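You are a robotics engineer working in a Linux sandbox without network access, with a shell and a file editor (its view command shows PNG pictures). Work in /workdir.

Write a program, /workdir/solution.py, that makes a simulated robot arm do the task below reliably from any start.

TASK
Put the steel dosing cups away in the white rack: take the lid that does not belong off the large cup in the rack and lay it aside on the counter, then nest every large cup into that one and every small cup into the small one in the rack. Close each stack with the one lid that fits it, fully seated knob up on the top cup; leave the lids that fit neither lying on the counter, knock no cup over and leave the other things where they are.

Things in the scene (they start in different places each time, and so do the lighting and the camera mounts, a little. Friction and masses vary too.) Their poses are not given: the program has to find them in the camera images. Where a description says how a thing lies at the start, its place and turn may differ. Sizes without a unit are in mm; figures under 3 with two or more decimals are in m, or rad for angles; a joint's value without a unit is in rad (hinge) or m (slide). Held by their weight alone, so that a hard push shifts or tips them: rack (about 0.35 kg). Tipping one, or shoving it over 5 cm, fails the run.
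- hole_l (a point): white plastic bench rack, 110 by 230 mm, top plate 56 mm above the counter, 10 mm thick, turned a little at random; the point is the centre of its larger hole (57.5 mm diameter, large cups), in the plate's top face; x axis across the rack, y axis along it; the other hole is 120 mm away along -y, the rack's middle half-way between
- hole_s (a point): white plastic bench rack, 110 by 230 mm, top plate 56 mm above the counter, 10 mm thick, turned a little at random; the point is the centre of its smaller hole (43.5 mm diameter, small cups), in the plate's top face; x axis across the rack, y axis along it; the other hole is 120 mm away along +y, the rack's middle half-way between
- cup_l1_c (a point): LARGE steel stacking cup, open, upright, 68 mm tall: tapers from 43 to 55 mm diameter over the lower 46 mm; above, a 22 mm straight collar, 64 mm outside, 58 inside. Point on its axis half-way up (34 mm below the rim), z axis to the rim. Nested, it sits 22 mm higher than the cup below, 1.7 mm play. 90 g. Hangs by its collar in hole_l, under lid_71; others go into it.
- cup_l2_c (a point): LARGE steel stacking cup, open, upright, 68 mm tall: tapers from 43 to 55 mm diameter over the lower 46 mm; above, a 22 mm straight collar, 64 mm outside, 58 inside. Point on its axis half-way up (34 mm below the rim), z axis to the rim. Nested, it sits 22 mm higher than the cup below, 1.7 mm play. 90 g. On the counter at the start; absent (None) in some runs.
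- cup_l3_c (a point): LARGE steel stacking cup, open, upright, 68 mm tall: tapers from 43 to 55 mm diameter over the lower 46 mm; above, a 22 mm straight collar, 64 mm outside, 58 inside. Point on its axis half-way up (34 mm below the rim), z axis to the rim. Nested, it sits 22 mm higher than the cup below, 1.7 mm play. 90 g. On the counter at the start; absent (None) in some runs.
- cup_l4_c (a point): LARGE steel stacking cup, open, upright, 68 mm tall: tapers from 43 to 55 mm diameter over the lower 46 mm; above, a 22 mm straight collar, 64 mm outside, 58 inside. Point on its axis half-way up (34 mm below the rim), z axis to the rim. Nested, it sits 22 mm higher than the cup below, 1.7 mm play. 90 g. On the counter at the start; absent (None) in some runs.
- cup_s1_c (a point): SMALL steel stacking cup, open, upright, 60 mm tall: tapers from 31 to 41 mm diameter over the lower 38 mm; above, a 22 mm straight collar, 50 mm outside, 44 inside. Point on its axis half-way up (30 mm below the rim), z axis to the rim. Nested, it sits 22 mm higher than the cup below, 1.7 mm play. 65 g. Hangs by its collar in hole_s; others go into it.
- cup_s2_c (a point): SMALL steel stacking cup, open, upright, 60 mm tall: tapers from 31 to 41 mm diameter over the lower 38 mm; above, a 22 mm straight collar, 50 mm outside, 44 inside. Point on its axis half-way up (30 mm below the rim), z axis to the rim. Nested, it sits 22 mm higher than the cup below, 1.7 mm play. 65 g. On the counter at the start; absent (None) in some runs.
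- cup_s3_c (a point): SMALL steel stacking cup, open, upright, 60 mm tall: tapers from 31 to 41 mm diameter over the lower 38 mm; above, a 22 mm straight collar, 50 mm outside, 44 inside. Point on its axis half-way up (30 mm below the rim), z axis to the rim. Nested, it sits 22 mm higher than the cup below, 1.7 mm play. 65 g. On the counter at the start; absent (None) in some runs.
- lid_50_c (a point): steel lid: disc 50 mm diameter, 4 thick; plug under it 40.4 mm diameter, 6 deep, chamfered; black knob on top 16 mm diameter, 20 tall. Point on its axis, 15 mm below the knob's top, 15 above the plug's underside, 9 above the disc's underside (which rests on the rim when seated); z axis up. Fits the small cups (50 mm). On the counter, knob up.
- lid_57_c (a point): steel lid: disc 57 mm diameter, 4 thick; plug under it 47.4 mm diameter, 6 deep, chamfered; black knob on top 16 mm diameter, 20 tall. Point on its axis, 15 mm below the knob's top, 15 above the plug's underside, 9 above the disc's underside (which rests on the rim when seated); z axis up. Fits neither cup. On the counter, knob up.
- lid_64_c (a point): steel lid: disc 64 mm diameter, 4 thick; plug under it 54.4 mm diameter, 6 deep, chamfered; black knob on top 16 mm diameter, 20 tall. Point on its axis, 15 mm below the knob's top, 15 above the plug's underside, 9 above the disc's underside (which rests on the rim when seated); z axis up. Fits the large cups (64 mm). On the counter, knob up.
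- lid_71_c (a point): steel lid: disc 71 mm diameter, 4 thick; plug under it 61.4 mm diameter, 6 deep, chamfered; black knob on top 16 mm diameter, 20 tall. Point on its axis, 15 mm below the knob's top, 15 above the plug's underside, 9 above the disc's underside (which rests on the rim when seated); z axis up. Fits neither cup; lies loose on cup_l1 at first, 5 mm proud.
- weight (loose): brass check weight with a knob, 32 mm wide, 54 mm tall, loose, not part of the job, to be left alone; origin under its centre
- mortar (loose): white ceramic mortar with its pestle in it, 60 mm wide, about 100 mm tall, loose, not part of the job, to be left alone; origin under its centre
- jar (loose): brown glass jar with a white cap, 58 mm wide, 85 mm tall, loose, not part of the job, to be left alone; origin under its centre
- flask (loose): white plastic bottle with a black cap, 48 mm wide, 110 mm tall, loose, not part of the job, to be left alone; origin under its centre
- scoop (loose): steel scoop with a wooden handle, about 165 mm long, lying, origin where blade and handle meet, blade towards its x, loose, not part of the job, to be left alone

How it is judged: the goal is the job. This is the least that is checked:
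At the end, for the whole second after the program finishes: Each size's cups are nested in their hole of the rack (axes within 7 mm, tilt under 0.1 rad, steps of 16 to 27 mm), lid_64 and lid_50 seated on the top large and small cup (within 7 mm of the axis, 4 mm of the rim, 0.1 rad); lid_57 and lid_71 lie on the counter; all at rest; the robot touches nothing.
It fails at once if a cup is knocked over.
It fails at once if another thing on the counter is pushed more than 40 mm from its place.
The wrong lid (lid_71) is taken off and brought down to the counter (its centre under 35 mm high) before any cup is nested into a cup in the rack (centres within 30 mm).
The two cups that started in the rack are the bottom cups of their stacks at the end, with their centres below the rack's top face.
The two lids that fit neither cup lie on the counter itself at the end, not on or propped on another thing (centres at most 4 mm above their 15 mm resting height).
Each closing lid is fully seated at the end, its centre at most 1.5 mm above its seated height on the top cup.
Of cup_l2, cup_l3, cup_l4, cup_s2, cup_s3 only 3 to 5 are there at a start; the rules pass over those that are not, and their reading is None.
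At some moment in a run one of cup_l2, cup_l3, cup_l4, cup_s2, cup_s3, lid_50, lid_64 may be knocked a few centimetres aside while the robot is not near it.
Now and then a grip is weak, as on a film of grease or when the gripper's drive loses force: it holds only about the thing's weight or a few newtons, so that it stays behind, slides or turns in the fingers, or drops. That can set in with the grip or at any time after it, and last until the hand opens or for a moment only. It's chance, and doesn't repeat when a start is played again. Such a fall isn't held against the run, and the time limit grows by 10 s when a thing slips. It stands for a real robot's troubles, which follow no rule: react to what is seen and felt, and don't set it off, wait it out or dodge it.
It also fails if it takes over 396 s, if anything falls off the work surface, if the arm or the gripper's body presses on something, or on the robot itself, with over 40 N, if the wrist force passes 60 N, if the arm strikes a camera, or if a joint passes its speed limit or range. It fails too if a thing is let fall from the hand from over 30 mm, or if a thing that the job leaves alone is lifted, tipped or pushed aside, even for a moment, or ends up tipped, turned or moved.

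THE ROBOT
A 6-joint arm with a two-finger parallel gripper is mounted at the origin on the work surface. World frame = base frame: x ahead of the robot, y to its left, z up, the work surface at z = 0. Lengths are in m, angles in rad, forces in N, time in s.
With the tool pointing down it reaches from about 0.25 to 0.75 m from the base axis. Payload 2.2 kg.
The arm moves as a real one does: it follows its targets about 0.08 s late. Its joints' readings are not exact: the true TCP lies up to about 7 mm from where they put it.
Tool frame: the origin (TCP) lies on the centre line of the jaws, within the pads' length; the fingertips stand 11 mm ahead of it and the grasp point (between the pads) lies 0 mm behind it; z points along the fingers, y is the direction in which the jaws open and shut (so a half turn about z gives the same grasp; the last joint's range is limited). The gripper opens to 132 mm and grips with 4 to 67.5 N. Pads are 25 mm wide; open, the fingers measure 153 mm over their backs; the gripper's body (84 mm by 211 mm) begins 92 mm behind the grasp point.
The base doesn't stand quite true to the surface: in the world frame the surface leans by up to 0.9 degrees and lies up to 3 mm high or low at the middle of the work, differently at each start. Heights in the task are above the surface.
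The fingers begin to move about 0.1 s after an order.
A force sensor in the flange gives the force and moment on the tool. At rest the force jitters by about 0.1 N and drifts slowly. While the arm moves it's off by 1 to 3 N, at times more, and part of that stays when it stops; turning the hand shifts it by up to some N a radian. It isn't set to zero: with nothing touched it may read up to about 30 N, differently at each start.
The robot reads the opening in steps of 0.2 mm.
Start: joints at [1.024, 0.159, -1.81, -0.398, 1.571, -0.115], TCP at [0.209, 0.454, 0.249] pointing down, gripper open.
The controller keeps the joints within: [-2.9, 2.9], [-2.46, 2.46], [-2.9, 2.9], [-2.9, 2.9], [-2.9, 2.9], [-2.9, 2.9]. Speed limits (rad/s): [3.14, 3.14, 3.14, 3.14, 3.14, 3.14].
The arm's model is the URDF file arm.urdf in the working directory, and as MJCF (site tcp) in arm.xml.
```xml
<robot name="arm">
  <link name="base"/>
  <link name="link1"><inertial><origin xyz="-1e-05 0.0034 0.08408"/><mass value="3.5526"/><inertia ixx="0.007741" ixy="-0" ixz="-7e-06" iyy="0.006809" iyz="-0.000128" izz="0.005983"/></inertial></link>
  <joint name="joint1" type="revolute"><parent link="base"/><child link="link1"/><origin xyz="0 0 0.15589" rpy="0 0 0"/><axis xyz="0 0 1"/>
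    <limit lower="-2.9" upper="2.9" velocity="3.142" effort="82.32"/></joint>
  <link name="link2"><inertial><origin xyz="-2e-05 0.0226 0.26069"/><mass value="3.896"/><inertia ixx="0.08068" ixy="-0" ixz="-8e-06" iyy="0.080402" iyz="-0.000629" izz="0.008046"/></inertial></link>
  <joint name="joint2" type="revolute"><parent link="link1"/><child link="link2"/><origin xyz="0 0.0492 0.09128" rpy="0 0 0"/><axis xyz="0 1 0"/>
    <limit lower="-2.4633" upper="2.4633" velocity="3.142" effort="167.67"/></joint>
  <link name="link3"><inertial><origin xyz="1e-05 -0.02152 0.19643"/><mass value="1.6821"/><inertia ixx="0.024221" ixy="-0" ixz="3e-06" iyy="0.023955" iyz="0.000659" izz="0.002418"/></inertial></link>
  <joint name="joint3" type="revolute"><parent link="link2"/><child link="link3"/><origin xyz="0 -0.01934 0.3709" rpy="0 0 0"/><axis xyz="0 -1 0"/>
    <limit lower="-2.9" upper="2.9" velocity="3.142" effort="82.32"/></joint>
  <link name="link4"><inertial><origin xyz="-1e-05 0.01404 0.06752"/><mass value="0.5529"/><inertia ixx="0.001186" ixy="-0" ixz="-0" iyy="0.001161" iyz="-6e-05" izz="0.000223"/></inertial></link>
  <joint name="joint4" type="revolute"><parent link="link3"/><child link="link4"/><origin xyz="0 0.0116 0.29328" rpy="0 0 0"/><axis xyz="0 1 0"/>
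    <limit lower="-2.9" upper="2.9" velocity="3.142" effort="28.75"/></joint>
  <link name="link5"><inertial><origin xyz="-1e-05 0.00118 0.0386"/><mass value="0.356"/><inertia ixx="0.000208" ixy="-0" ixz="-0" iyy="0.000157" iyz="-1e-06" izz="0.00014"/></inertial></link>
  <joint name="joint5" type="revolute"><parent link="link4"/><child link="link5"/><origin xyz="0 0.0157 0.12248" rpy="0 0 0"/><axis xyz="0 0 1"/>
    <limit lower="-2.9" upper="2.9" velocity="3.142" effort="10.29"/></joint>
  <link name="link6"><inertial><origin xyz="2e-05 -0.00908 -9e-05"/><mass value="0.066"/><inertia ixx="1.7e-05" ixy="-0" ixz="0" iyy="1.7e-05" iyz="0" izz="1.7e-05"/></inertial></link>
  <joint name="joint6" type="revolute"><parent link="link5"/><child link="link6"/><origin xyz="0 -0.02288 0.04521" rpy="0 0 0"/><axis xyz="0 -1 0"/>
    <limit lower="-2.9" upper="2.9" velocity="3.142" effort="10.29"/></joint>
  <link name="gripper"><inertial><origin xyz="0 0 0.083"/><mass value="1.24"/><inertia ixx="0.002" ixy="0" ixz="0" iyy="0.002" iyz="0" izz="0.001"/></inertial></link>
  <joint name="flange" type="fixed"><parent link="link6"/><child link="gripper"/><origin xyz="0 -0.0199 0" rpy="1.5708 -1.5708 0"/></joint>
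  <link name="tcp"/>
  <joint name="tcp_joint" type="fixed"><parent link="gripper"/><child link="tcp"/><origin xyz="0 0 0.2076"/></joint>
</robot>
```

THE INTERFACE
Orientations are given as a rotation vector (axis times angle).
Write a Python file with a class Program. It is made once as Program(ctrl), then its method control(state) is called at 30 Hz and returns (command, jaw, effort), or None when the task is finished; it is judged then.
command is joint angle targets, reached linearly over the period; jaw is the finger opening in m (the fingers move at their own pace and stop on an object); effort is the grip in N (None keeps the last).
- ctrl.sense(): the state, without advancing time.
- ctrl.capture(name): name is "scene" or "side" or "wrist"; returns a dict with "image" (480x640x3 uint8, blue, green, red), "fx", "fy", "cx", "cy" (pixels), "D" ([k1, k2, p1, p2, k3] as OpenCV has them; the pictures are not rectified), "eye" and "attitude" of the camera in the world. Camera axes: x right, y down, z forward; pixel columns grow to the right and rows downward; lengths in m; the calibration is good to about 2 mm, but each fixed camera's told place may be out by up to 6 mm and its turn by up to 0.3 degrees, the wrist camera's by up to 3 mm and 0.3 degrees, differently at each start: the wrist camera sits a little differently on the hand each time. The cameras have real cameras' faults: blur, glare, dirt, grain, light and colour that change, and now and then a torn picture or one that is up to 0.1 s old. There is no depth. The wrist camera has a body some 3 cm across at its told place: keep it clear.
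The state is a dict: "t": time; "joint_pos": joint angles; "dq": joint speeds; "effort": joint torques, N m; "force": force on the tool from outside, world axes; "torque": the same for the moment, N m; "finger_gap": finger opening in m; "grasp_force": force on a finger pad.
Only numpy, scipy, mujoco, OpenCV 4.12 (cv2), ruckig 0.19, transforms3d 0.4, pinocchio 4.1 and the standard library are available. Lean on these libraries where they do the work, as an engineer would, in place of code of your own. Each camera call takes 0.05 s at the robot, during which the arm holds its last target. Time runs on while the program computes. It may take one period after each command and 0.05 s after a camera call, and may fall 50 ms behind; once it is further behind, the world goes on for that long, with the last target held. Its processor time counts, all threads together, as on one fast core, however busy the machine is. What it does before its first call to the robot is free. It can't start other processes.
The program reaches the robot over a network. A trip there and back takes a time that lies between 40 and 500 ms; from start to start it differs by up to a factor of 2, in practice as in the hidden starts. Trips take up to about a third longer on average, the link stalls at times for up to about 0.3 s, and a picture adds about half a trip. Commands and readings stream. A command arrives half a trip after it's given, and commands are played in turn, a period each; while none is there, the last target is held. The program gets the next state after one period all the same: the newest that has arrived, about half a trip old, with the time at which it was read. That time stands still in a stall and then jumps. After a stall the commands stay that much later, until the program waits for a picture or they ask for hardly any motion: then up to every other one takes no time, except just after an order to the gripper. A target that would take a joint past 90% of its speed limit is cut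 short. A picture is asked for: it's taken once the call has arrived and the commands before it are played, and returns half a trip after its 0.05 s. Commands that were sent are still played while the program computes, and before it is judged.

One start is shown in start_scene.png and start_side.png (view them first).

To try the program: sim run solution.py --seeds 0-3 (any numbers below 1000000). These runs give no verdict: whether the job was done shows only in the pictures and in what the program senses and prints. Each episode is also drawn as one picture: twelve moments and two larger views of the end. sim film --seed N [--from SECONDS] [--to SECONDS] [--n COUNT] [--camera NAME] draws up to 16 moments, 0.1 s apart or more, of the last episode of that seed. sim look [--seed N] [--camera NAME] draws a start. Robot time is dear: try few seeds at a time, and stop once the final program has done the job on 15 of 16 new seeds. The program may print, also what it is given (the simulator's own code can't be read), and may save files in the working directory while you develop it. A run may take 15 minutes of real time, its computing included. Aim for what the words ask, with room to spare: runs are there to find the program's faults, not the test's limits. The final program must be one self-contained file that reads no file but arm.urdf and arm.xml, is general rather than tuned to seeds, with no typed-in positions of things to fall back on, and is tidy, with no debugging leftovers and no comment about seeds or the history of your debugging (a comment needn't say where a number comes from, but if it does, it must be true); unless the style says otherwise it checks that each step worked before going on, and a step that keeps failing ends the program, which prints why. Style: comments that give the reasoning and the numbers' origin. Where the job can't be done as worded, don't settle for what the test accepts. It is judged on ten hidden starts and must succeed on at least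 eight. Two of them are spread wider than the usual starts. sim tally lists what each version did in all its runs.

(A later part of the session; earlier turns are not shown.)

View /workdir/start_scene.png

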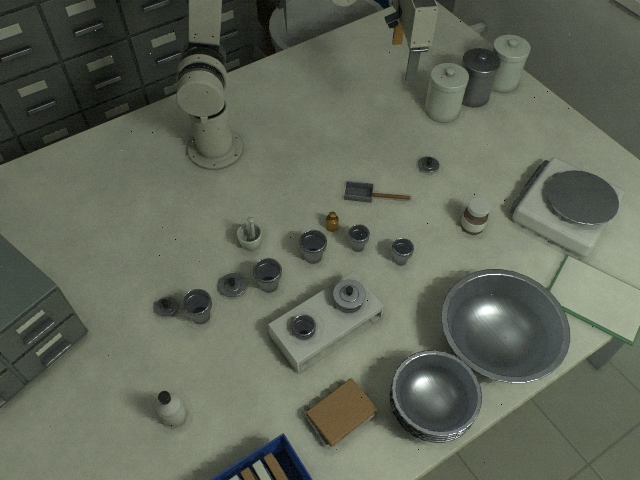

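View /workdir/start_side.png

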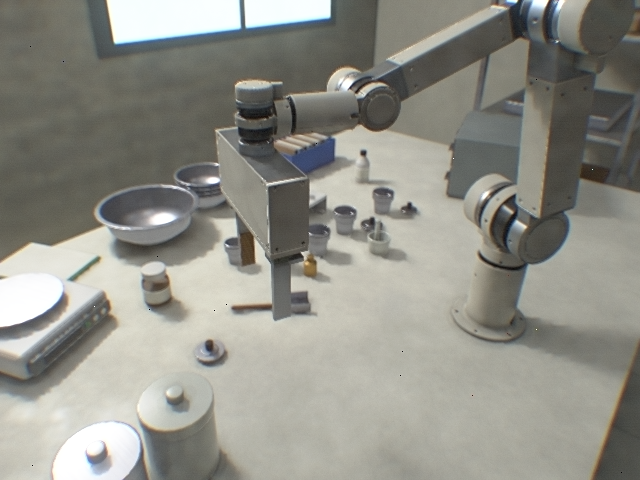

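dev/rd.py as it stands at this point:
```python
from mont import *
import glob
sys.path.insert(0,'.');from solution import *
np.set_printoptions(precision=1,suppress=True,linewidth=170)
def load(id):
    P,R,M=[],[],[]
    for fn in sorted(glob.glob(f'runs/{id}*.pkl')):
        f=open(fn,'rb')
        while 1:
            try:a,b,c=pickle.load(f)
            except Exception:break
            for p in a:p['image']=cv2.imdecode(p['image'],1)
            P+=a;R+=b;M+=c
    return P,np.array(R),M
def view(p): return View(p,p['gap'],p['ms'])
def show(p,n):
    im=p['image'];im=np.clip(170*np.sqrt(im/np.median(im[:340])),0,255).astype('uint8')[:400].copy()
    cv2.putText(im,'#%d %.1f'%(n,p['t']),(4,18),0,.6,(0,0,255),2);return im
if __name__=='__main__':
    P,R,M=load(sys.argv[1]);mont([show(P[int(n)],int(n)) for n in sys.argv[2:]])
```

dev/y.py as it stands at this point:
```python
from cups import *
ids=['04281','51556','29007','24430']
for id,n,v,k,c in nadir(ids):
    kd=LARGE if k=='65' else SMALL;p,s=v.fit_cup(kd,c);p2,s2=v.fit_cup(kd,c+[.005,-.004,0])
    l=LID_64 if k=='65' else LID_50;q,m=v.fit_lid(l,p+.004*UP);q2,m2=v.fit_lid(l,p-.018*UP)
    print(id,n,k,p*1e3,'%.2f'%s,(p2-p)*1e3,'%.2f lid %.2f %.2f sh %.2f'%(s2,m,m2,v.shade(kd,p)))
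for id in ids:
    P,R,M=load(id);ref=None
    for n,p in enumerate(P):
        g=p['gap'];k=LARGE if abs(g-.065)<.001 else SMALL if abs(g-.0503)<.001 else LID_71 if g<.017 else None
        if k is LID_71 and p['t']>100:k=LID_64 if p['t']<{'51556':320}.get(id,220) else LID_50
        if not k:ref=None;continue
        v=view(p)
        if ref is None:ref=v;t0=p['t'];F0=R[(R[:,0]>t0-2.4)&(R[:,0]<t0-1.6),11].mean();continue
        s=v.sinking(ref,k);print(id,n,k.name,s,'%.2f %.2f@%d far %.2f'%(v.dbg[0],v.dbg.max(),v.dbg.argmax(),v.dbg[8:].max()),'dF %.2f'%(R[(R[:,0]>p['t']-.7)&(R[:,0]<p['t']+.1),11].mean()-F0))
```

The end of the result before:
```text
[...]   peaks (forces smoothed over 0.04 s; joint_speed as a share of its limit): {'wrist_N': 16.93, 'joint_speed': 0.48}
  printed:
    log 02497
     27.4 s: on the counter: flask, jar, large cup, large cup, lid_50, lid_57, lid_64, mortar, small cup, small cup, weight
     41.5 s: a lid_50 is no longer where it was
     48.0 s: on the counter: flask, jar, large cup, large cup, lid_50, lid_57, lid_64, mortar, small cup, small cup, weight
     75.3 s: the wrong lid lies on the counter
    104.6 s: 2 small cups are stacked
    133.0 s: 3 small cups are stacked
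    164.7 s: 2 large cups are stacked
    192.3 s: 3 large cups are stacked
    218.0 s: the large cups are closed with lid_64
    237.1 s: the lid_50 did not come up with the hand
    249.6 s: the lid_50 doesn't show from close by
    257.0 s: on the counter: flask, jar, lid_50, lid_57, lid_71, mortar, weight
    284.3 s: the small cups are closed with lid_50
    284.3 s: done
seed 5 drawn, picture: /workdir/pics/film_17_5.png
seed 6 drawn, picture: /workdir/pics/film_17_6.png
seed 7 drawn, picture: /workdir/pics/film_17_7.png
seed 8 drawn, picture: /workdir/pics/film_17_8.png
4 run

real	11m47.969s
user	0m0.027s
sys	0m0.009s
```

```bash
cd /workdir; cat > dev/w <<'E'
echo == $1; awk -v a=$2 -v b=$3 '$1>=a&&$1<=b' /workdir/runs/$1.txt|cut -c1-260
E
chmod +x dev/w; dev/w 24430 155 237; dev/w 02497 218 270; dev/w 30549 139 204; grep -h -E "lower" runs/*.txt | awk '{printf "%s ",$3}'; grep -h -B1 "closed" runs/*.txt | grep fit
```

```text
== 24430
 156.6    fit #59 large cup d [ 1.1  0.2 -1.8] tool [68.4 24.6 77.8] m 0.68
 157.1    fit #60 large cup d [ 1.1  0.1 -1. ] tool [68.6 24.7 76. ] m 0.65
 157.1 SAY 3 large cups are stacked plane [-3.5 -6.1  2.1]
 158.6  grasp lid_64 [570. 126.  10.] turn 65 room 16
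 161.5    fit #62 lid_64 d [-0.6 -1.  -0.2] tool [ 66.5  24.4 141.4] m 0.27
 161.9    fit #63 lid_64 d [-0.6 -1.  -0.3] tool [ 66.4  24.4 141.6] m 0.35
 165.9    down to 23.0 v 25 touch 23.7 Fmax [1.5 0.8 5.6]
 167.2 SAY the fingers met something beside the lid_64 plane [-3.3 -2.1  3.7]
 174.5  stock [('jar', 658, 434), ('flask', 632, -416), ('weight', 398, 134), ('lid_57', 476, -273), ('mortar', 328, -129), ('lid_50', 386, -185), ('lid_71', 328, 50), ('lid_64', 570, 126)] mount [-2.2 -1.6 -0.1]
 174.5 SAY on the counter: flask, jar, lid_50, lid_57, lid_64, lid_71, mortar, weight plane [-3.3 -2.1  3.7]
 177.5  grasp lid_64 [570. 126.  10.] turn 65 room 16
 180.3    fit #69 lid_64 d [-0.7 -1.  -0.7] tool [ 66.5  24.4 141.8] m 0.34
 180.7    fit #70 lid_64 d [-0.7 -0.8 -1.1] tool [ 66.6  24.2 142.2] m 0.32
 185.1    down to 23.4 v 25 touch None Fmax [0.8 1.1 3.4]
 188.2    sinking 12.5 gap 15.7
 189.4    down to 23.4 v 10 touch 30.0 Fmax [1.1 0.8 1.6]
 191.9 SAY the lid_64 did not come up with the hand plane [-3.2 -0.1  4.6]
 194.1  grasp lid_64 [569.3 125.1   7.4] turn 65 room 15
 197.0    fit #74 lid_64 d [-0.9 -1.3  1.1] tool [ 66.   24.  142.9] m 0.34
 197.4    fit #75 lid_64 d [-0.9 -1.4  1.6] tool [ 65.9  24.1 142.3] m 0.35
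 201.5    down to 23.5 v 25 touch 23.6 Fmax [2.3 0.9 4.2]
 202.8 SAY the fingers met something beside the lid_64 plane [-3.2  1.   5. ]
 210.0  stock [('jar', 658, 434), ('flask', 632, -416), ('weight', 398, 134), ('lid_57', 476, -273), ('mortar', 328, -129), ('lid_50', 386, -185), ('lid_71', 328, 50), ('lid_64', 568, 124)] mount [-2.2 -1.6 -0.1]
 210.0 SAY on the counter: flask, jar, lid_50, lid_57, lid_64, lid_71, mortar, weight plane [-3.2  1.   5. ]
 213.0  grasp lid_64 [568. 124.  10.] turn 65 room 14
 215.9    fit #81 lid_64 d [-0.3 -0.4 -1. ] tool [ 67.   24.6 142. ] m 0.36
 216.3    fit #82 lid_64 d [-0.3 -0.3 -0.6] tool [ 67.1  24.6 141.7] m 0.37
 220.7    down to 23.7 v 25 touch None Fmax [1.3 0.9 2.7]
 224.0    sinking 0.0 gap 15.5
 228.5    sinking 0.0 gap 15.5
 230.0    down to 146.2 v 35 touch None Fmax [0.6 0.9 0.7]
 232.3    down to 130.2 v 5 touch 138.3 Fmax [0.9 0.5 3.1]
 232.3    lower 0.1 gap 15.5
 235.9    fit #86 large cup d [ 0.4 -0.   4.6] tool [67.8 24.7 70.8] m 0.72
 235.9    fit #86 lid_64 d [ 0.3 -0.1  2.1] tool [67.7 24.8 69.3] m 0.44
 236.3    fit #87 large cup d [0.4 0.  4.8] tool [67.8 24.8 70.6] m 0.78
 236.3    fit #87 lid_64 d [ 0.4 -0.2  2. ] tool [67.8 25.  69.4] m 0.45
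 236.3 SAY the large cups are closed with lid_64 plane [-3.1  2.2  5.5]
== 02497
 218.0    fit #73 large cup d [ 0.2 -1.   5.9] tool [67.6 25.7 69.2] m 0.68
 218.0    fit #73 lid_64 d [-0.6 -2.1  0.5] tool [66.7 26.8 70.6] m 0.44
 218.0 SAY the large cups are closed with lid_64 plane [-3.2 -1.2  4. ]
 220.1    fit #74 small cup d [ 0.  -0.1  3. ] tool [67.6 24.5 71.8] m 0.88
 220.6    fit #75 small cup d [ 0.  -0.   2.6] tool [67.6 24.4 72.1] m 0.90
 222.1  grasp lid_50 [ 498. -206.   10.] turn -80 room 20
 225.4    fit #77 lid_50 d [ 0.8  0.8 -1.3] tool [ 66.5  24.1 143.2] m 0.40
 225.9    fit #78 lid_50 d [ 0.8  0.8 -1. ] tool [ 66.5  24.1 142.9] m 0.39
 229.9    down to 22.8 v 25 touch None Fmax [0.7 0.8 3.4]
 233.2    sinking 10.5 gap 15.9
 235.1    down to 22.8 v 10 touch None Fmax [0.5 0.6 1.4]
 237.1 SAY the lid_50 did not come up with the hand plane [-2.7  1.8  2.2]
 239.4  grasp lid_50 [ 498.8 -205.2    6.8] turn -80 room 19
 242.5    fit #82 lid_50 d [-7.5  5.4  8.3] tool [ 63.8  33.6 137. ] m 0.15
 242.9    fit #83 lid_50 d [-7.5  5.4  7.8] tool [ 63.8  33.5 137.5] m 0.15
 243.4    fit #84 lid_50 d [-7.4  5.5  9.7] tool [ 63.6  33.5 135.6] m 0.16
 245.6    fit #85 lid_50 d [-8.1  6.  10.8] tool [ 63.4   4.1 134.5] m 0.15
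 246.1    fit #86 lid_50 d [-8.1  5.9  9.3] tool [ 63.5   4.1 135.9] m 0.14
 246.5    fit #87 lid_50 d [-8.2  5.9  8.1] tool [ 63.5   4.2 137.2] m 0.16
 248.7    fit #88 lid_50 d [-7.2  4.9 10.4] tool [ 64.2  62.7 134.6] m 0.15
 249.1    fit #89 lid_50 d [-7.  5. 11.] tool [ 64.1  62.6 134.1] m 0.15
 249.5    fit #90 lid_50 d [-7.   5.1 11.1] tool [ 64.   62.6 134. ] m 0.15
 249.6 SAY the lid_50 doesn't show from close by plane [-2.7  1.8  2.2]
 257.0  stock [('flask', 650, -354), ('jar', 610, 358), ('weight', 348, 103), ('lid_57', 430, 140), ('mortar', 334, -115), ('lid_71', 329, -9), ('lid_50', 488, -201)] mount [ 0.8 -0.1  1.7]
 257.0 SAY on the counter: flask, jar, lid_50, lid_57, lid_71, mortar, weight plane [-2.7  1.8  2.2]
 260.2  grasp lid_50 [ 488. -202.   10.] turn 75 room 21
 263.3    fit #96 lid_50 d [ 0.7  1.  -2.5] tool [68.7 24.8 67.1] m 0.39
 263.8    fit #97 lid_50 d [ 0.6  1.  -2.8] tool [68.7 24.8 67.4] m 0.40
 267.8    down to 22.9 v 25 touch None Fmax [0.8 0.9 2.7]
== 30549
 141.3  stock [('flask', 674, -380), ('weight', 416, 138), ('jar', 650, 436), ('lid_57', 666, -221), ('lid_50', 463, -282), ('mortar', 362, -97), ('lid_71', 380, 10), ('small cup', 424, 354), ('lid_64', 550, 356)] mount [ 0.2 -0.1  2. ]
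 141.3 SAY on the counter: flask, jar, lid_50, lid_57, lid_64, lid_71, mortar, small cup, weight plane [-1.7 -1.1 15.1]
 144.9  grasp small cup [424. 354.  60.] turn -40 room 6
 144.9  grasp small cup [424. 354.  60.] turn -40 room 6
 147.0    fit #51 small cup d [-0.4  0.7  2.4] tool [67.2 24.1 62.7] m 0.73
 147.6    fit #52 small cup d [-0.4  0.7  2.5] tool [67.2 24.1 62.4] m 0.72
 151.5    down to 58.9 v 25 touch None Fmax [1.1 0.5 0.7]
 154.8    sinking 0.0 gap 49.9
 162.8    sinking 0.0 gap 49.9
 165.3    down to 100.6 v 35 touch None Fmax [0.8 0.7 1.1]
 167.4    down to 84.6 v 5 touch 94.7 Fmax [0.8 0.6 2.2]
 167.4    lower 2.0 gap 49.9
 172.3    fit #56 small cup d [-0.4  0.1  3.7] tool [67.1 24.6 71.3] m 0.83
 172.9    fit #57 small cup d [-0.5  0.1  4.1] tool [67.  24.7 70.9] m 0.85
 172.9 SAY 2 small cups are stacked plane [-1.6  2.5 13. ]
 175.3    fit #58 large cup d [-0.  -0.1 -1.4] tool [67.4 25.5 76.8] m 0.80
 175.9    fit #59 large cup d [ 0.1 -0.  -1.5] tool [67.5 25.4 77. ] m 0.79
 178.0  grasp lid_64 [550. 356.  10.] turn 0 room 25
 180.8    fit #61 lid_64 d [-2.   0.5  5.7] tool [66.2 23.4 58.8] m 0.50
 181.4    fit #62 lid_64 d [-2.   0.5  5.3] tool [66.2 23.4 59.2] m 0.50
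 185.3    down to 29.8 v 25 touch None Fmax [0.7 0.8 0.6]
 189.1    sinking 0.0 gap 15.5
 195.1    sinking 0.0 gap 15.5
 196.6    down to 148.6 v 35 touch None Fmax [0.9 1.2 0.9]
 198.9    down to 132.6 v 5 touch 141.8 Fmax [1.  0.4 4.9]
 198.9    lower 1.2 gap 15.5
 203.1    fit #66 large cup d [-0.9 -0.3  3.9] tool [66.4 25.  71.9] m 0.74
 203.1    fit #66 lid_64 d [-1.  -0.4  1.8] tool [66.3 25.1 70. ] m 0.48
 203.6    fit #67 large cup d [-1.  -0.3  4.1] tool [66.4 25.  71.4] m 0.69
 203.6    fit #67 lid_64 d [-1.  -0.4  1.8] tool [66.4 25.1 69.7] m 0.47
 203.6 SAY the large cups are closed with lid_64 plane [-1.5  1.9 14.8]
-1.0 -2.7 3.7 -2.2 0.4 0.5 -0.7 -1.3 -1.6 -2.0 -3.4 0.1 -1.1 -1.4 2.0 -1.8 2.0 1.2 1.0 1.4 -2.0 -3.0 -2.0 -2.3 -2.1  218.0    fit #73 lid_64 d [-0.6 -2.1  0.5] tool [66.7 26.8 70.6] m 0.44
 284.3    fit #102 lid_50 d [-2.2 -0.1  0.4] tool [65.2 25.2 70.8] m 0.45
 236.3    fit #87 lid_64 d [ 0.4 -0.2  2. ] tool [67.8 25.  69.4] m 0.45
 263.9    fit #97 lid_50 d [-0.7  2.9  1. ] tool [66.2 22.1 70.4] m 0.37
 203.6    fit #67 lid_64 d [-1.  -0.4  1.8] tool [66.4 25.1 69.7] m 0.47
 233.2    fit #77 lid_50 d [0.9 0.7 1.1] tool [68.2 23.9 69.9] m 0.44
 207.3    fit #69 lid_64 d [-1.3  2.1 -3.3] tool [66.  22.8 74.3] m 0.38
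 237.9    fit #79 lid_50 d [-1.8  1.  -2. ] tool [65.6 24.7 73. ] m 0.44
```

```bash
cd /workdir; cat > dev/y.py <<'E'
from rd import *
P,R,M=load('24430');Q,S,M=load('02497')
mont([show(P[n],n) for n in(71,72,83)]+[show(Q[n],n) for n in(79,80,82)]+[show(P[n],n) for n in(96,97)]+[show(Q[102],102)])
for R,a,b in((R,164.6,166.5),(R,184.2,191),(S,229,236.5)):
    r=R[(R[:,0]>a)&(R[:,0]<b)][::6];print(np.c_[r[:,0],r[:,1:4]*1e3,r[:,5:9]*1e3,r[:,9:13],(r[:,14:]-r[0,14:])*1e3])
E
python3 dev/y.py; sim film --seed 8 --from 229 --to 238 --n 8 --camera wrist; sim film --seed 5 --from 165 --to 166 --n 2 --camera scene
```

View /workdir/m.png

```text
[[164.6 569.4 125.   43.5 569.1 125.2  45.2  35.9   2.3 -12.9  -2.    0.    0.    0.    0. ]
 [164.8 569.4 125.   38.5 569.2 125.2  45.3  35.9   2.3 -13.1  -2.5   0.   -5.4   8.6  10. ]
 [165.  569.4 125.   33.5 570.1 125.3  43.5  35.9   1.9 -12.8  -2.1   0.  -13.3  -0.4  -4.4]
 [165.2 569.4 125.   28.5 569.4 125.2  37.   35.9   2.1 -13.1  -2.    0.  -15.3   0.9   3.9]
 [165.4 569.4 125.   23.9 569.4 125.2  31.6  35.9   2.1 -13.3  -2.3   0.  -22.4  -2.7   5.4]
 [165.6 569.4 125.   23.  569.4 125.2  26.9  35.9   1.9 -13.   -2.3   0.  -26.7  20.1  -0.9]
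 [165.8 569.4 125.   24.3 569.8 125.3  23.7  35.9   1.8 -13.1   2.5   1.9  26.6 243.6   7.2]
 [166.  569.4 125.   26.3 569.9 125.3  23.7  35.9   0.6 -13.    3.4   2.7  24.1 426.2   7.2]
 [166.2 569.4 125.   36.9 569.9 125.3  23.7  35.9   0.8 -13.3   3.7   2.7  24.2 414.4  14.7]
 [166.4 569.4 125.   48.9 567.8 125.   24.7  35.9   2.5 -13.1  -3.    0.  -16.2 -10.9   4.3]]
[[ 184.2  569.3  125.1   27.2  569.3  125.2   35.2   35.9    2.4  -13.2   -1.3    0.     0.     0.     0. ]
 [ 184.4  569.3  125.1   23.5  569.3  125.2   30.4   35.9    2.2  -12.4   -1.5    0.     3.3    5.9    2.8]
 [ 184.6  569.3  125.1   23.4  569.2  125.2   25.1   35.9    2.6  -12.8   -2.     0.     9.   -20.5   -2.2]
 [ 184.8  569.3  125.1   23.4  569.6  125.3   23.7   36.1    1.5  -13.1    1.5    1.6   24.6  189.1    5.7]
 [ 185.   569.3  125.1   23.4  569.6  125.3   23.7   36.1    1.4  -13.1    1.3    1.5   36.2  201.7    5.9]
 [ 185.2  569.3  125.1   23.4  569.6  125.3   23.7   36.1    1.5  -13.1    1.5    1.5   36.8  206.9    3.6]
 [ 185.4  569.3  125.1   23.4  569.6  125.3   23.7   36.1    1.6  -12.7    1.7    1.5   39.7  202.2   12.6]
 [ 185.6  569.3  125.1   23.4  569.6  125.3   23.7   28.2    2.1  -13.2    1.     1.4   22.4   73.8    4.4]
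 [ 185.8  569.3  125.1   23.4  569.6  125.3   23.7   22.3    3.   -13.3    0.5    1.2  -29.4  -80.    -5.3]
 [ 186.   569.3  125.1   23.4  569.6  125.3   23.6   15.9    1.8  -13.4    5.3    4.9   25.1  133.8  -10.7]
 [ 186.6  569.3  125.1   23.5  569.6  125.3   23.6   16.1    1.9  -13.2    4.8    3.5   41.4   73.2    1.4]
 [ 186.8  569.3  125.1   28.7  569.6  125.3   23.6   16.1    1.8  -13.1    4.8    3.5   35.3   71.    -3.6]
 [ 187.   569.3  125.1   33.3  569.6  125.3   23.6   16.1    1.9  -13.     4.8    3.5   44.7   68.9   19.1]
 [ 187.2  569.3  125.1   33.4  566.6  124.9   25.3   15.9    2.1  -13.6   -2.3    0.5   -2.9  -34.8   32. ]
 [ 187.4  569.3  125.1   33.4  567.2  125.    29.9   15.9    1.8  -12.5   -2.3    2.3    9.3  -23.7    4.5]
 [ 187.6  569.3  125.1   33.4  567.6  125.    31.6   15.9    1.6  -12.9   -3.3    2.5   20.7   -9.8   -2.3]
 [ 188.2  569.3  125.1   33.4  569.1  125.2   33.2   15.7    1.7  -13.    -3.     2.5  -16.    22.9    4.7]
 [ 188.4  569.3  125.1   33.1  569.2  125.2   33.3   15.7    1.7  -13.2   -3.2    2.5    3.    13.9   -4.2]
 [ 188.6  569.3  125.1   31.4  569.2  125.2   33.3   15.7    1.6  -13.1   -3.     2.5   23.3   13.2   -0.4]
 [ 188.8  569.3  125.1   29.4  569.2  125.2   33.3   15.7    1.8  -12.9   -3.1    2.5   -2.9   14.5   -6.5]
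 [ 189.   569.3  125.1   27.4  570.1  125.3   33.8   15.7    1.5  -13.2   -2.     2.5   -3.     5.     3.8]
 [ 189.2  569.3  125.1   25.4  570.3  125.4   30.5   15.9    2.2  -13.6   -1.6    2.5  -48.8  -54.2   22.3]
 [ 189.4  569.3  125.1   31.2  570.3  125.4   27.9   15.9    2.3  -13.3   -1.8    2.5  -25.6   -4.4   15.5]
 [ 189.6  569.3  125.1   31.2  570.3  125.4   26.4   15.9    2.7  -12.9   -1.8    2.5   17.7 -107.9   -0.6]
 [ 189.8  569.3  125.1   31.2  569.4  125.2   29.3   15.9    2.2  -13.2   -2.8    2.5   21.3  -33.9   12.5]
 [ 190.   569.3  125.1   31.2  569.5  125.3   30.6   15.9    2.3  -12.8   -2.9    2.5   19.2  -25.6   11.4]
 [ 190.2  569.3  125.1   31.2  569.6  125.3   31.3   15.9    2.1  -13.1   -3.1    2.5    3.1  -18.4    3.2]
 [ 190.4  569.3  125.1   31.2  569.6  125.3   31.4   15.9    2.   -13.    -2.9    2.5    4.8  -20.2   -1.4]
 [ 190.6  569.3  125.1   31.2  569.6  125.3   31.4   15.9    2.1  -13.    -3.2    2.5   18.2  -33.6   13.5]
 [ 190.8  569.3  125.1   31.2  569.7  125.3   31.5   35.     2.1  -12.8   -3.2    0.    22.1  -57.7    3.6]]
[[ 229.   498.8 -205.2   29.1  499.3 -205.5   39.6   35.9    3.2    7.5    9.2    0.     0.     0.     0. ]
 [ 229.2  498.8 -205.2   24.3  498.9 -205.3   33.6   35.9    3.9    7.1    9.7    0.   -31.   -18.1    9.3]
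 [ 229.4  498.8 -205.2   22.8  498.8 -205.2   29.7   35.9    3.6    7.5    9.8    0.    -4.8   -9.     0.3]
 [ 229.6  498.8 -205.2   22.8  498.7 -205.2   23.5   35.9    3.6    7.5    9.2    0.   -12.1  -12.3   -5.9]
 [ 229.8  498.8 -205.2   22.8  498.9 -205.3   22.9   35.9    3.6    6.9   10.9    0.7   25.7   36.8   -6.1]
 [ 230.   498.8 -205.2   22.8  498.9 -205.3   22.9   35.9    3.4    7.3   10.8    0.7   11.4   45.6   -3.9]
 [ 230.2  498.8 -205.2   22.8  498.9 -205.3   22.9   35.9    3.7    7.1   10.8    0.7   12.    32.     0.4]
 [ 230.4  498.8 -205.2   22.8  498.9 -205.3   22.9   33.5    3.4    6.9   11.2    0.8   24.7  105.1   11.1]
 [ 230.6  498.8 -205.2   22.8  498.9 -205.3   22.9   26.8    3.4    6.9   10.8    0.7   19.4   97.9   -4.1]
 [ 230.8  498.8 -205.2   22.8  498.9 -205.3   22.9   18.9    3.7    7.1   11.     1.    -8.2  -49.1  -12.3]
 [ 231.   498.8 -205.2   22.8  498.9 -205.3   22.9   15.9    3.9    7.1   11.1    2.5    1.8   15.1   -6.2]
 [ 231.7  498.8 -205.2   24.6  498.9 -205.3   22.9   15.9    3.8    7.1   11.     2.4   -5.5   21.    -5.4]
 [ 231.8  498.8 -205.2   31.4  498.9 -205.3   22.9   15.9    3.7    7.1   11.1    2.4  -17.8   18.6    4.3]
 [ 232.1  498.8 -205.2   32.8  498.4 -205.    22.9   15.9    4.5    6.6   13.7    2.7 -102.2 -152.3   -3.9]
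 [ 232.2  498.8 -205.2   32.8  497.2 -204.3   23.5   15.9    3.9    7.2    8.9    2.1   -6.6  -38.6   -3.7]
 [ 232.5  498.8 -205.2   32.8  497.4 -204.4   31.3   15.9    3.4    7.     8.3    2.4  -16.4    8.6    5. ]
 [ 232.7  498.8 -205.2   32.8  497.4 -204.4   31.9   15.9    3.4    7.2    8.4    2.4  -29.   -42.3   10.9]
 [ 233.3  498.8 -205.2   32.8  498.7 -205.2   32.8   15.7    3.3    6.8    8.6    2.4  -21.1    3.5  -11. ]
 [ 233.5  498.8 -205.2   31.5  498.7 -205.2   32.8   15.7    3.4    7.7    8.7    2.4   -9.8    7.     9.6]
 [ 233.7  498.8 -205.2   29.5  498.7 -205.2   32.8   15.7    3.5    7.4    8.9    2.4   -0.9   16.7    4. ]
 [ 233.9  498.8 -205.2   27.5  498.7 -205.2   32.8   15.7    3.5    7.2    8.7    2.4    9.8   23.4    2.5]
 [ 234.1  498.8 -205.2   25.5  499.6 -205.7   31.3   15.9    3.4    7.1    8.6    2.4   -7.8  -20.2    8.1]
 [ 234.3  498.8 -205.2   23.5  499.6 -205.7   28.    15.9    3.1    7.3    9.7    2.4    4.1   30.6    2.4]
 [ 234.5  498.8 -205.2   22.8  499.7 -205.7   26.4   15.9    3.7    7.5    9.4    2.4   13.9   37.7    5.5]
 [ 234.7  498.8 -205.2   22.8  500.  -205.9   24.2   15.9    3.6    7.4    9.5    2.4    9.    26.1    7. ]
 [ 234.9  498.8 -205.2   22.8  499.2 -205.4   23.    15.9    3.6    6.5    9.4    2.4  -10.3  -27.6  -12. ]
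 [ 235.1  498.8 -205.2   22.8  499.  -205.3   22.9   15.9    3.5    6.8   10.     2.5  -40.6  -33.5    1.3]
 [ 235.3  498.8 -205.2   22.8  499.  -205.3   22.9   15.9    3.8    6.3   10.7    2.5  -42.4  -51.1  -12.6]
 [ 235.5  498.8 -205.2   22.8  499.  -205.3   22.9   15.9    3.7    6.7   10.8    2.4  -47.3  -53.1    0.7]
 [ 235.7  498.8 -205.2   22.8  499.  -205.3   22.9   18.     4.1    6.6   11.     0.9  -22.8 -107.9    6.4]
 [ 235.9  498.8 -205.2   22.8  499.  -205.3   22.9   35.3    4.2    6.7   12.     1.4  -30.6  -83.4   -3.1]
 [ 236.1  498.8 -205.2   22.8  499.  -205.3   22.9   35.9    3.8    6.5   12.1    1.4  -29.9  -92.1   -4.3]
 [ 236.3  498.8 -205.2   25.5  499.  -205.3   22.9   35.9    4.2    6.7   12.     1.4  -32.5 -108.2   -8.6]]
picture: /workdir/pics/part_0_8.png
picture: /workdir/pics/part_1_5.png
```

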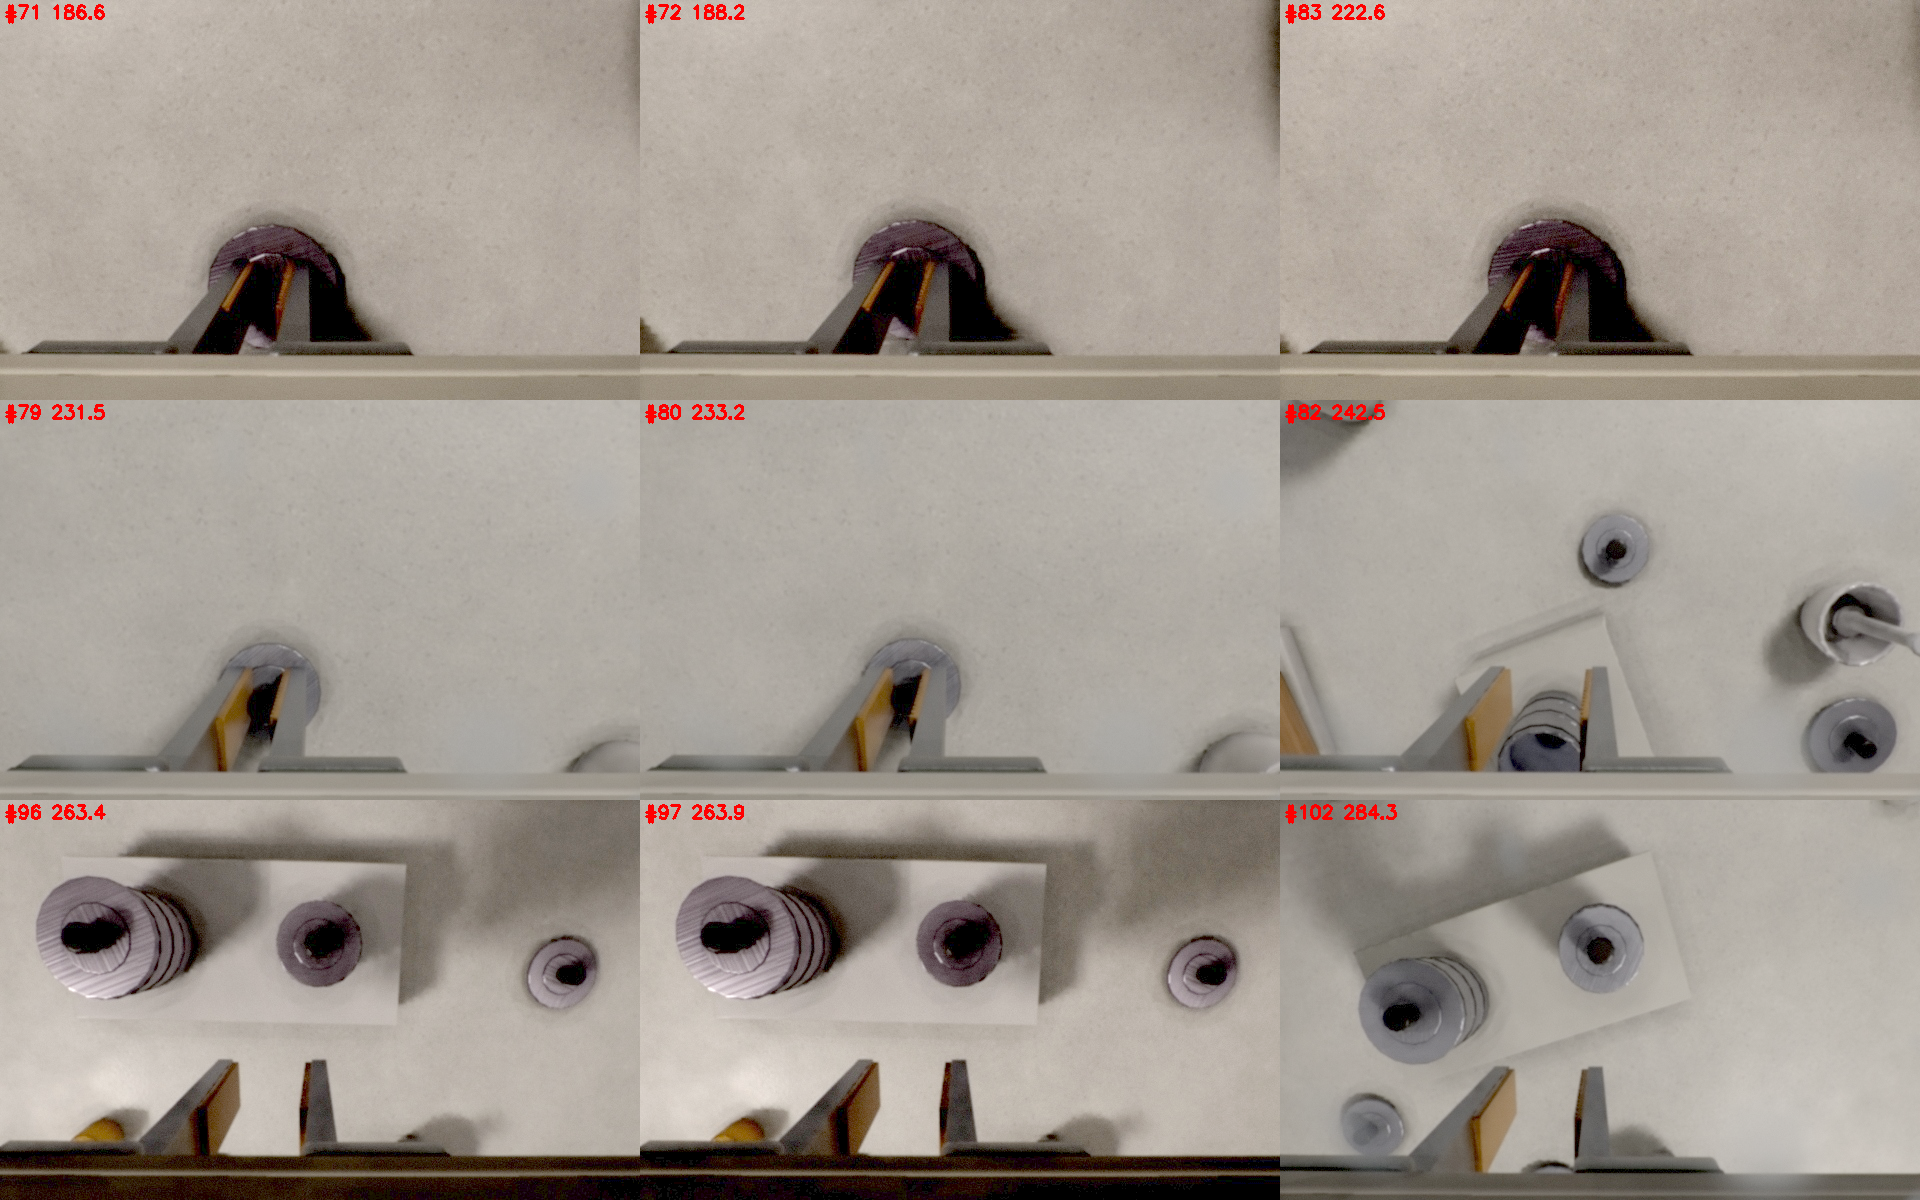

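```bash
cd /workdir; dev/w 24430 238 264; dev/w 56310 176 238 | grep -v unconf; cat > dev/y.py <<'E'
from rd import *
for id in('24430','56310','30549','02497'):
    P,R,M=load(id);lab,n=ndimage.label(R[:,13]==0)
    print(id,[(int(R[lab==i][0,0]),*np.percentile(R[lab==i][25:,12],[0,50,100]).round(1).tolist()) for i in range(1,n+1)])
    if id in('24430','56310'):
        e=np.where(lab==(n if id=='24430' else n-1))[0][-1];r=R[e-110:e+50:5];print(np.c_[r[:,0],r[:,3]*1e3,(r[:,5:7]-r[0,1:3])*1e3,r[:,7:9]*1e3,r[:,9:12]-r[0,9:12],r[:,12]])
E
python3 dev/y.py
```

```text
== 24430
 238.7    fit #88 small cup d [-0.   0.1 -0.6] tool [67.5 24.7 75.5] m 0.94
 239.1    fit #89 small cup d [ 0.   0.1 -0.4] tool [67.5 24.7 75.4] m 0.95
 240.7  grasp lid_50 [ 386. -186.   10.] turn -15 room 8
 243.1    fit #91 lid_50 d [-0.6 -0.4 -7.8] tool [ 67.3  25.4 131.7] m 0.35
 243.5    fit #92 lid_50 d [-0.6 -0.4 -7.4] tool [ 67.3  25.4 131.2] m 0.37
 247.7    down to 20.3 v 25 touch None Fmax [0.6 0.9 0.7]
 250.6    sinking 0.0 gap 15.5
 255.1    sinking 0.0 gap 15.5
 256.6    down to 124.5 v 35 touch None Fmax [1.5 0.7 1.3]
 259.4    down to 108.5 v 5 touch 115.5 Fmax [0.6 0.5 4.9]
 259.4    lower -1.1 gap 15.5
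 263.4    fit #96 small cup d [-0.7  2.5  2.3] tool [66.2 22.4 73.4] m 0.91
 263.4    fit #96 lid_50 d [-0.7  2.9  0.8] tool [66.1 22.  71. ] m 0.38
 263.9    fit #97 small cup d [-0.7  2.5  2.1] tool [66.3 22.4 73.2] m 0.93
 263.9    fit #97 lid_50 d [-0.7  2.9  1. ] tool [66.2 22.1 70.4] m 0.37
 263.9 SAY the small cups are closed with lid_50 plane [-3.5  7.1  7.6]
 263.9 SAY done plane [-3.5  7.1  7.6]
== 56310
 177.2    fit #60 large cup d [ 0.1 -0.  -1.6] tool [67.6 25.5 76.6] m 0.78
 177.8    fit #61 large cup d [-0.  -0.  -1.5] tool [67.5 25.4 76.5] m 0.81
 180.0  grasp lid_64 [ 562. -370.   10.] turn 0 room 25
 182.8    fit #63 lid_64 d [ 0.7 -0.4 -4. ] tool [68.5 24.9 68.5] m 0.44
 183.3    fit #64 lid_64 d [ 0.7 -0.4 -3.7] tool [68.5 24.8 68.2] m 0.44
 187.4    down to 23.7 v 25 touch None Fmax [0.9 0.7 2.6]
 191.2    sinking 0.0 gap 15.5
 197.9    sinking 0.0 gap 15.5
 199.4    down to 128.2 v 35 touch None Fmax [0.6 0.5 0.7]
 202.5    down to 112.2 v 5 touch 117.9 Fmax [1.1 0.8 5.3]
 202.5    lower -2.3 gap 15.5
 206.7    fit #68 large cup d [-0.5  1.4  3.1] tool [66.7 23.4 72.8] m 0.62
 206.7    fit #68 lid_64 d [-1.3  2.1 -3.3] tool [65.8 22.8 75.2] m 0.37
 207.3    fit #69 large cup d [-0.7  1.4  3.8] tool [66.7 23.4 71.2] m 0.59
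 207.3    fit #69 lid_64 d [-1.3  2.1 -3.3] tool [66.  22.8 74.3] m 0.38
 207.3 SAY the large cups are closed with lid_64 plane [0.1 2.3 6.9]
 209.3    fit #70 small cup d [ 0.  -0.1  0.3] tool [67.6 24.8 74.4] m 0.99
 209.9    fit #71 small cup d [ 0.1 -0.   0.1] tool [67.6 24.6 74.6] m 0.99
 211.9  grasp lid_50 [434. -10.  10.] turn 10 room 25
 214.7    fit #73 lid_50 d [-0.6 -0.2 -4.2] tool [67.4 24.9 68.9] m 0.37
 215.2    fit #74 lid_50 d [-0.6 -0.2 -4.6] tool [67.4 24.9 69.3] m 0.38
 219.2    down to 24.9 v 25 touch None Fmax [0.8 1.  1.7]
 223.1    sinking 0.0 gap 15.5
 228.7    sinking 0.0 gap 15.5
 230.2    down to 149.4 v 35 touch None Fmax [0.8 1.  0.8]
 233.1    down to 133.4 v 5 touch 139.3 Fmax [0.5 0.5 3.8]
 233.1    lower -2.1 gap 15.5
 237.3    fit #78 small cup d [-0.6  0.6  5.6] tool [66.6 24.3 70.3] m 0.94
 237.3    fit #78 lid_50 d [-1.7  1.1 -2.2] tool [65.4 24.  74.1] m 0.44
 237.9    fit #79 small cup d [-0.6  0.4  5.3] tool [66.8 24.9 69.7] m 0.97
 237.9    fit #79 lid_50 d [-1.8  1.  -2. ] tool [65.6 24.7 73. ] m 0.44
 237.9 SAY the small cups are closed with lid_50 plane [-0.5  8.4  7.6]
 237.9 SAY done plane [-0.5  8.4  7.6]
24430 [(47, 15.0, 15.0, 15.1), (74, 15.0, 15.0, 15.0), (113, 15.0, 15.0, 15.0), (139, 15.0, 15.0, 15.0), (185, 0.1, 2.5, 4.7), (221, 15.0, 15.0, 15.7), (248, 15.0, 15.0, 15.0)]
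[[255.9 125.5   1.8   0.1 137.5  15.5   0.    0.    0.   15. ]
 [256.  124.5   0.6   0.4 131.6  15.5   0.6   0.7   0.2  15. ]
 [256.2 124.5   0.1   0.5 125.   15.5  -0.2   0.3  -0.9  15. ]
 [256.4 124.5   0.1   0.5 124.3  15.5  -0.1   0.1  -0.5  15. ]
 [256.6 124.5   0.2   0.5 124.4  15.5  -0.1   0.1  -0.8  15. ]
 [256.7 124.5   0.1   0.5 124.4  15.5  -0.1   0.2  -0.5  15. ]
 [256.9 124.2   0.1   0.4 124.4  15.5  -0.2   0.3  -0.7  15. ]
 [257.  123.3   0.1   0.1 124.4  15.5  -0.3   0.4  -0.6  15. ]
 [257.2 122.5  -0.2  -0.2 124.1  15.5   0.2   0.5  -0.3  15. ]
 [257.4 121.7  -0.1  -0.2 124.2  15.5  -0.1   0.4  -0.3  15. ]
 [257.5 120.8   0.1  -0.3 124.3  15.5  -0.3   0.1  -0.1  15. ]
 [257.7 120.   -0.   -0.2 122.8  15.5   0.1   0.   -0.2  15. ]
 [257.9 119.2  -0.   -0.2 121.6  15.5  -0.2   0.    0.1  15. ]
 [258.1 118.3  -0.   -0.2 120.8  15.5  -0.4   0.2  -0.2  15. ]
 [258.2 117.5  -0.   -0.2 120.   15.5  -0.3   0.1  -0.2  15. ]
 [258.4 116.7  -0.   -0.2 119.1  15.5  -0.2  -0.   -0.   15. ]
 [258.6 115.8  -0.   -0.2 118.3  15.5  -0.2   0.1  -0.3  15. ]
 [258.8 115.   -0.1  -0.2 117.4  15.5   0.    0.4  -0.2  15. ]
 [258.9 114.2  -0.   -0.2 116.6  15.5   0.3  -0.   -0.1  15. ]
 [259.1 113.3  -0.   -0.2 115.7  15.5  -0.1   0.1  -0.3  15. ]
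 [259.2 116.    0.3  -0.3 115.4  15.5  -0.2   0.5   2.3  15. ]
 [259.4 116.7   0.9  -0.5 115.3  15.5  -1.3   0.5   7.2  15. ]
 [259.5 116.7   1.4  -0.6 115.3  15.5  -1.9   0.7   9.7  15. ]
 [259.8 116.7   1.5  -0.6 115.2  15.5  -0.5   0.3  12.9  15. ]
 [259.9 116.7   1.5  -0.7 115.2  15.5  -0.2   0.1  13.4  15. ]
 [260.1 116.7   0.5  -0.8 114.6  29.5  -0.8  -2.7   8.2   3.8]
 [260.2 116.7   0.6  -0.8 114.6  31.8  -0.5  -2.8   8.3   4.2]
 [260.2 116.7   0.6  -0.8 114.6  31.8  -0.5  -2.8   8.3   4.2]
 [260.5 119.3   0.5  -0.8 114.5  31.9  -0.7  -3.1   8.4   4.2]
 [260.7 128.7   0.5  -0.8 114.5  31.9  -0.7  -3.3   8.3   4.2]
 [260.9 138.7  -1.6  -0.1 114.7  31.9   0.9  -0.3   1.6   0.9]
 [261.1 148.5  -2.8   0.3 122.5  31.9  -0.2   1.1  -0.4   0. ]]
56310 [(50, 14.9, 14.9, 15.0), (91, 15.0, 15.0, 15.0), (121, 15.0, 15.0, 15.0), (152, 15.0, 15.0, 15.0), (188, 15.0, 15.0, 16.3), (219, 15.1, 15.1, 18.4)]
[[198.9 128.2   0.5   0.3 137.6  15.5   0.    0.    0.   15. ]
 [199.2 128.2  -0.    0.4 129.1  15.5  -0.    0.1   0.2  15. ]
 [199.3 128.2  -0.    0.3 127.9  15.5  -0.   -0.2   0.2  15. ]
 [199.5 128.2   0.    0.4 128.   15.5   0.1  -0.    0.3  15. ]
 [199.7 128.1   0.    0.3 128.   15.5   0.   -0.2   0.6  15. ]
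 [199.8 127.5   0.    0.3 127.9  15.5  -0.   -0.3   0.2  15. ]
 [200.  126.7   0.    0.4 128.   15.5   0.4  -0.2   0.2  15. ]
 [200.2 125.8   0.1   0.3 128.   15.5   0.   -0.1   0.1  15. ]
 [200.3 125.    0.1   0.3 127.8  15.5   0.   -0.1   0.2  15. ]
 [200.5 124.2   0.1   0.4 126.7  15.5   0.1   0.2   0.4  15. ]
 [200.7 123.3  -0.    0.3 125.5  15.5  -0.    0.4   0.1  15. ]
 [200.8 122.5  -0.   -0.3 124.7  15.5   0.2  -0.2   0.4  15. ]
 [201.  121.7  -0.   -0.4 123.9  15.5   0.4  -0.3   0.3  15. ]
 [201.2 120.8  -0.   -0.4 123.2  15.5   0.5   0.    0.5  15. ]
 [201.3 120.   -0.   -0.4 122.4  15.5   0.1  -0.4   0.2  15. ]
 [201.5 119.2  -0.   -0.4 121.6  15.5  -0.   -0.4   0.4  15. ]
 [201.7 118.3  -0.   -0.4 120.8  15.5  -0.2  -0.6   0.5  15. ]
 [201.8 117.5  -0.   -0.4 119.8  15.5  -0.   -0.7   0.5  15. ]
 [202.  116.7  -0.   -0.4 119.2  15.5   0.3  -0.7   0.2  15. ]
 [202.2 115.8  -0.   -0.4 118.2  15.5   0.2  -0.7   0.   15. ]
 [202.3 115.6   0.2  -0.4 117.9  15.5  -0.2  -0.4   1.9  15. ]
 [202.5 119.1   0.8  -0.5 117.7  15.5  -1.1  -0.1   6.3  15.3]
 [202.7 119.1   1.4  -0.6 117.7  15.5  -1.7  -0.    9.3  16.3]
 [202.8 119.1   1.7  -0.6 117.7  15.5  -1.8  -0.   10.4  16.7]
 [203.  119.1   1.6  -0.6 117.7  15.5   0.9  -0.3  11.2  16.4]
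 [203.2 119.1   1.5  -0.7 117.6  16.6   0.2  -2.7  10.9   5.2]
 [203.3 119.1   1.5  -0.8 117.6  31.2  -0.   -4.2  12.6   5.6]
 [203.5 119.1   1.5  -0.8 117.6  31.9   0.   -3.6  12.5   5.6]
 [203.6 119.3   1.5  -0.8 117.6  31.9   0.3  -3.8  12.5   5.6]
 [203.8 125.1   1.5  -0.8 117.6  31.9   0.1  -3.8  12.2   5.6]
 [204.  135.1   1.5  -0.8 117.6  31.9  -0.1  -4.1  12.3   5.6]
 [204.2 145.1   0.6  -0.5 117.6  31.9   1.9  -2.1  10.    4.3]]
30549 [(50, 15.0, 15.0, 15.1), (80, 15.0, 15.0, 15.0), (108, 15.0, 15.0, 15.0), (151, 15.0, 15.0, 15.0), (185, 15.0, 15.0, 15.1), (216, 15.0, 15.0, 15.0)]
02497 [(59, 15.0, 15.0, 15.0), (87, 15.0, 15.0, 15.0), (114, 15.0, 15.0, 15.0), (144, 11.4, 12.0, 12.1), (174, 15.0, 15.0, 15.0), (201, 15.0, 15.0, 15.0), (230, 1.4, 2.4, 2.7), (268, 15.0, 15.0, 18.3)]
```

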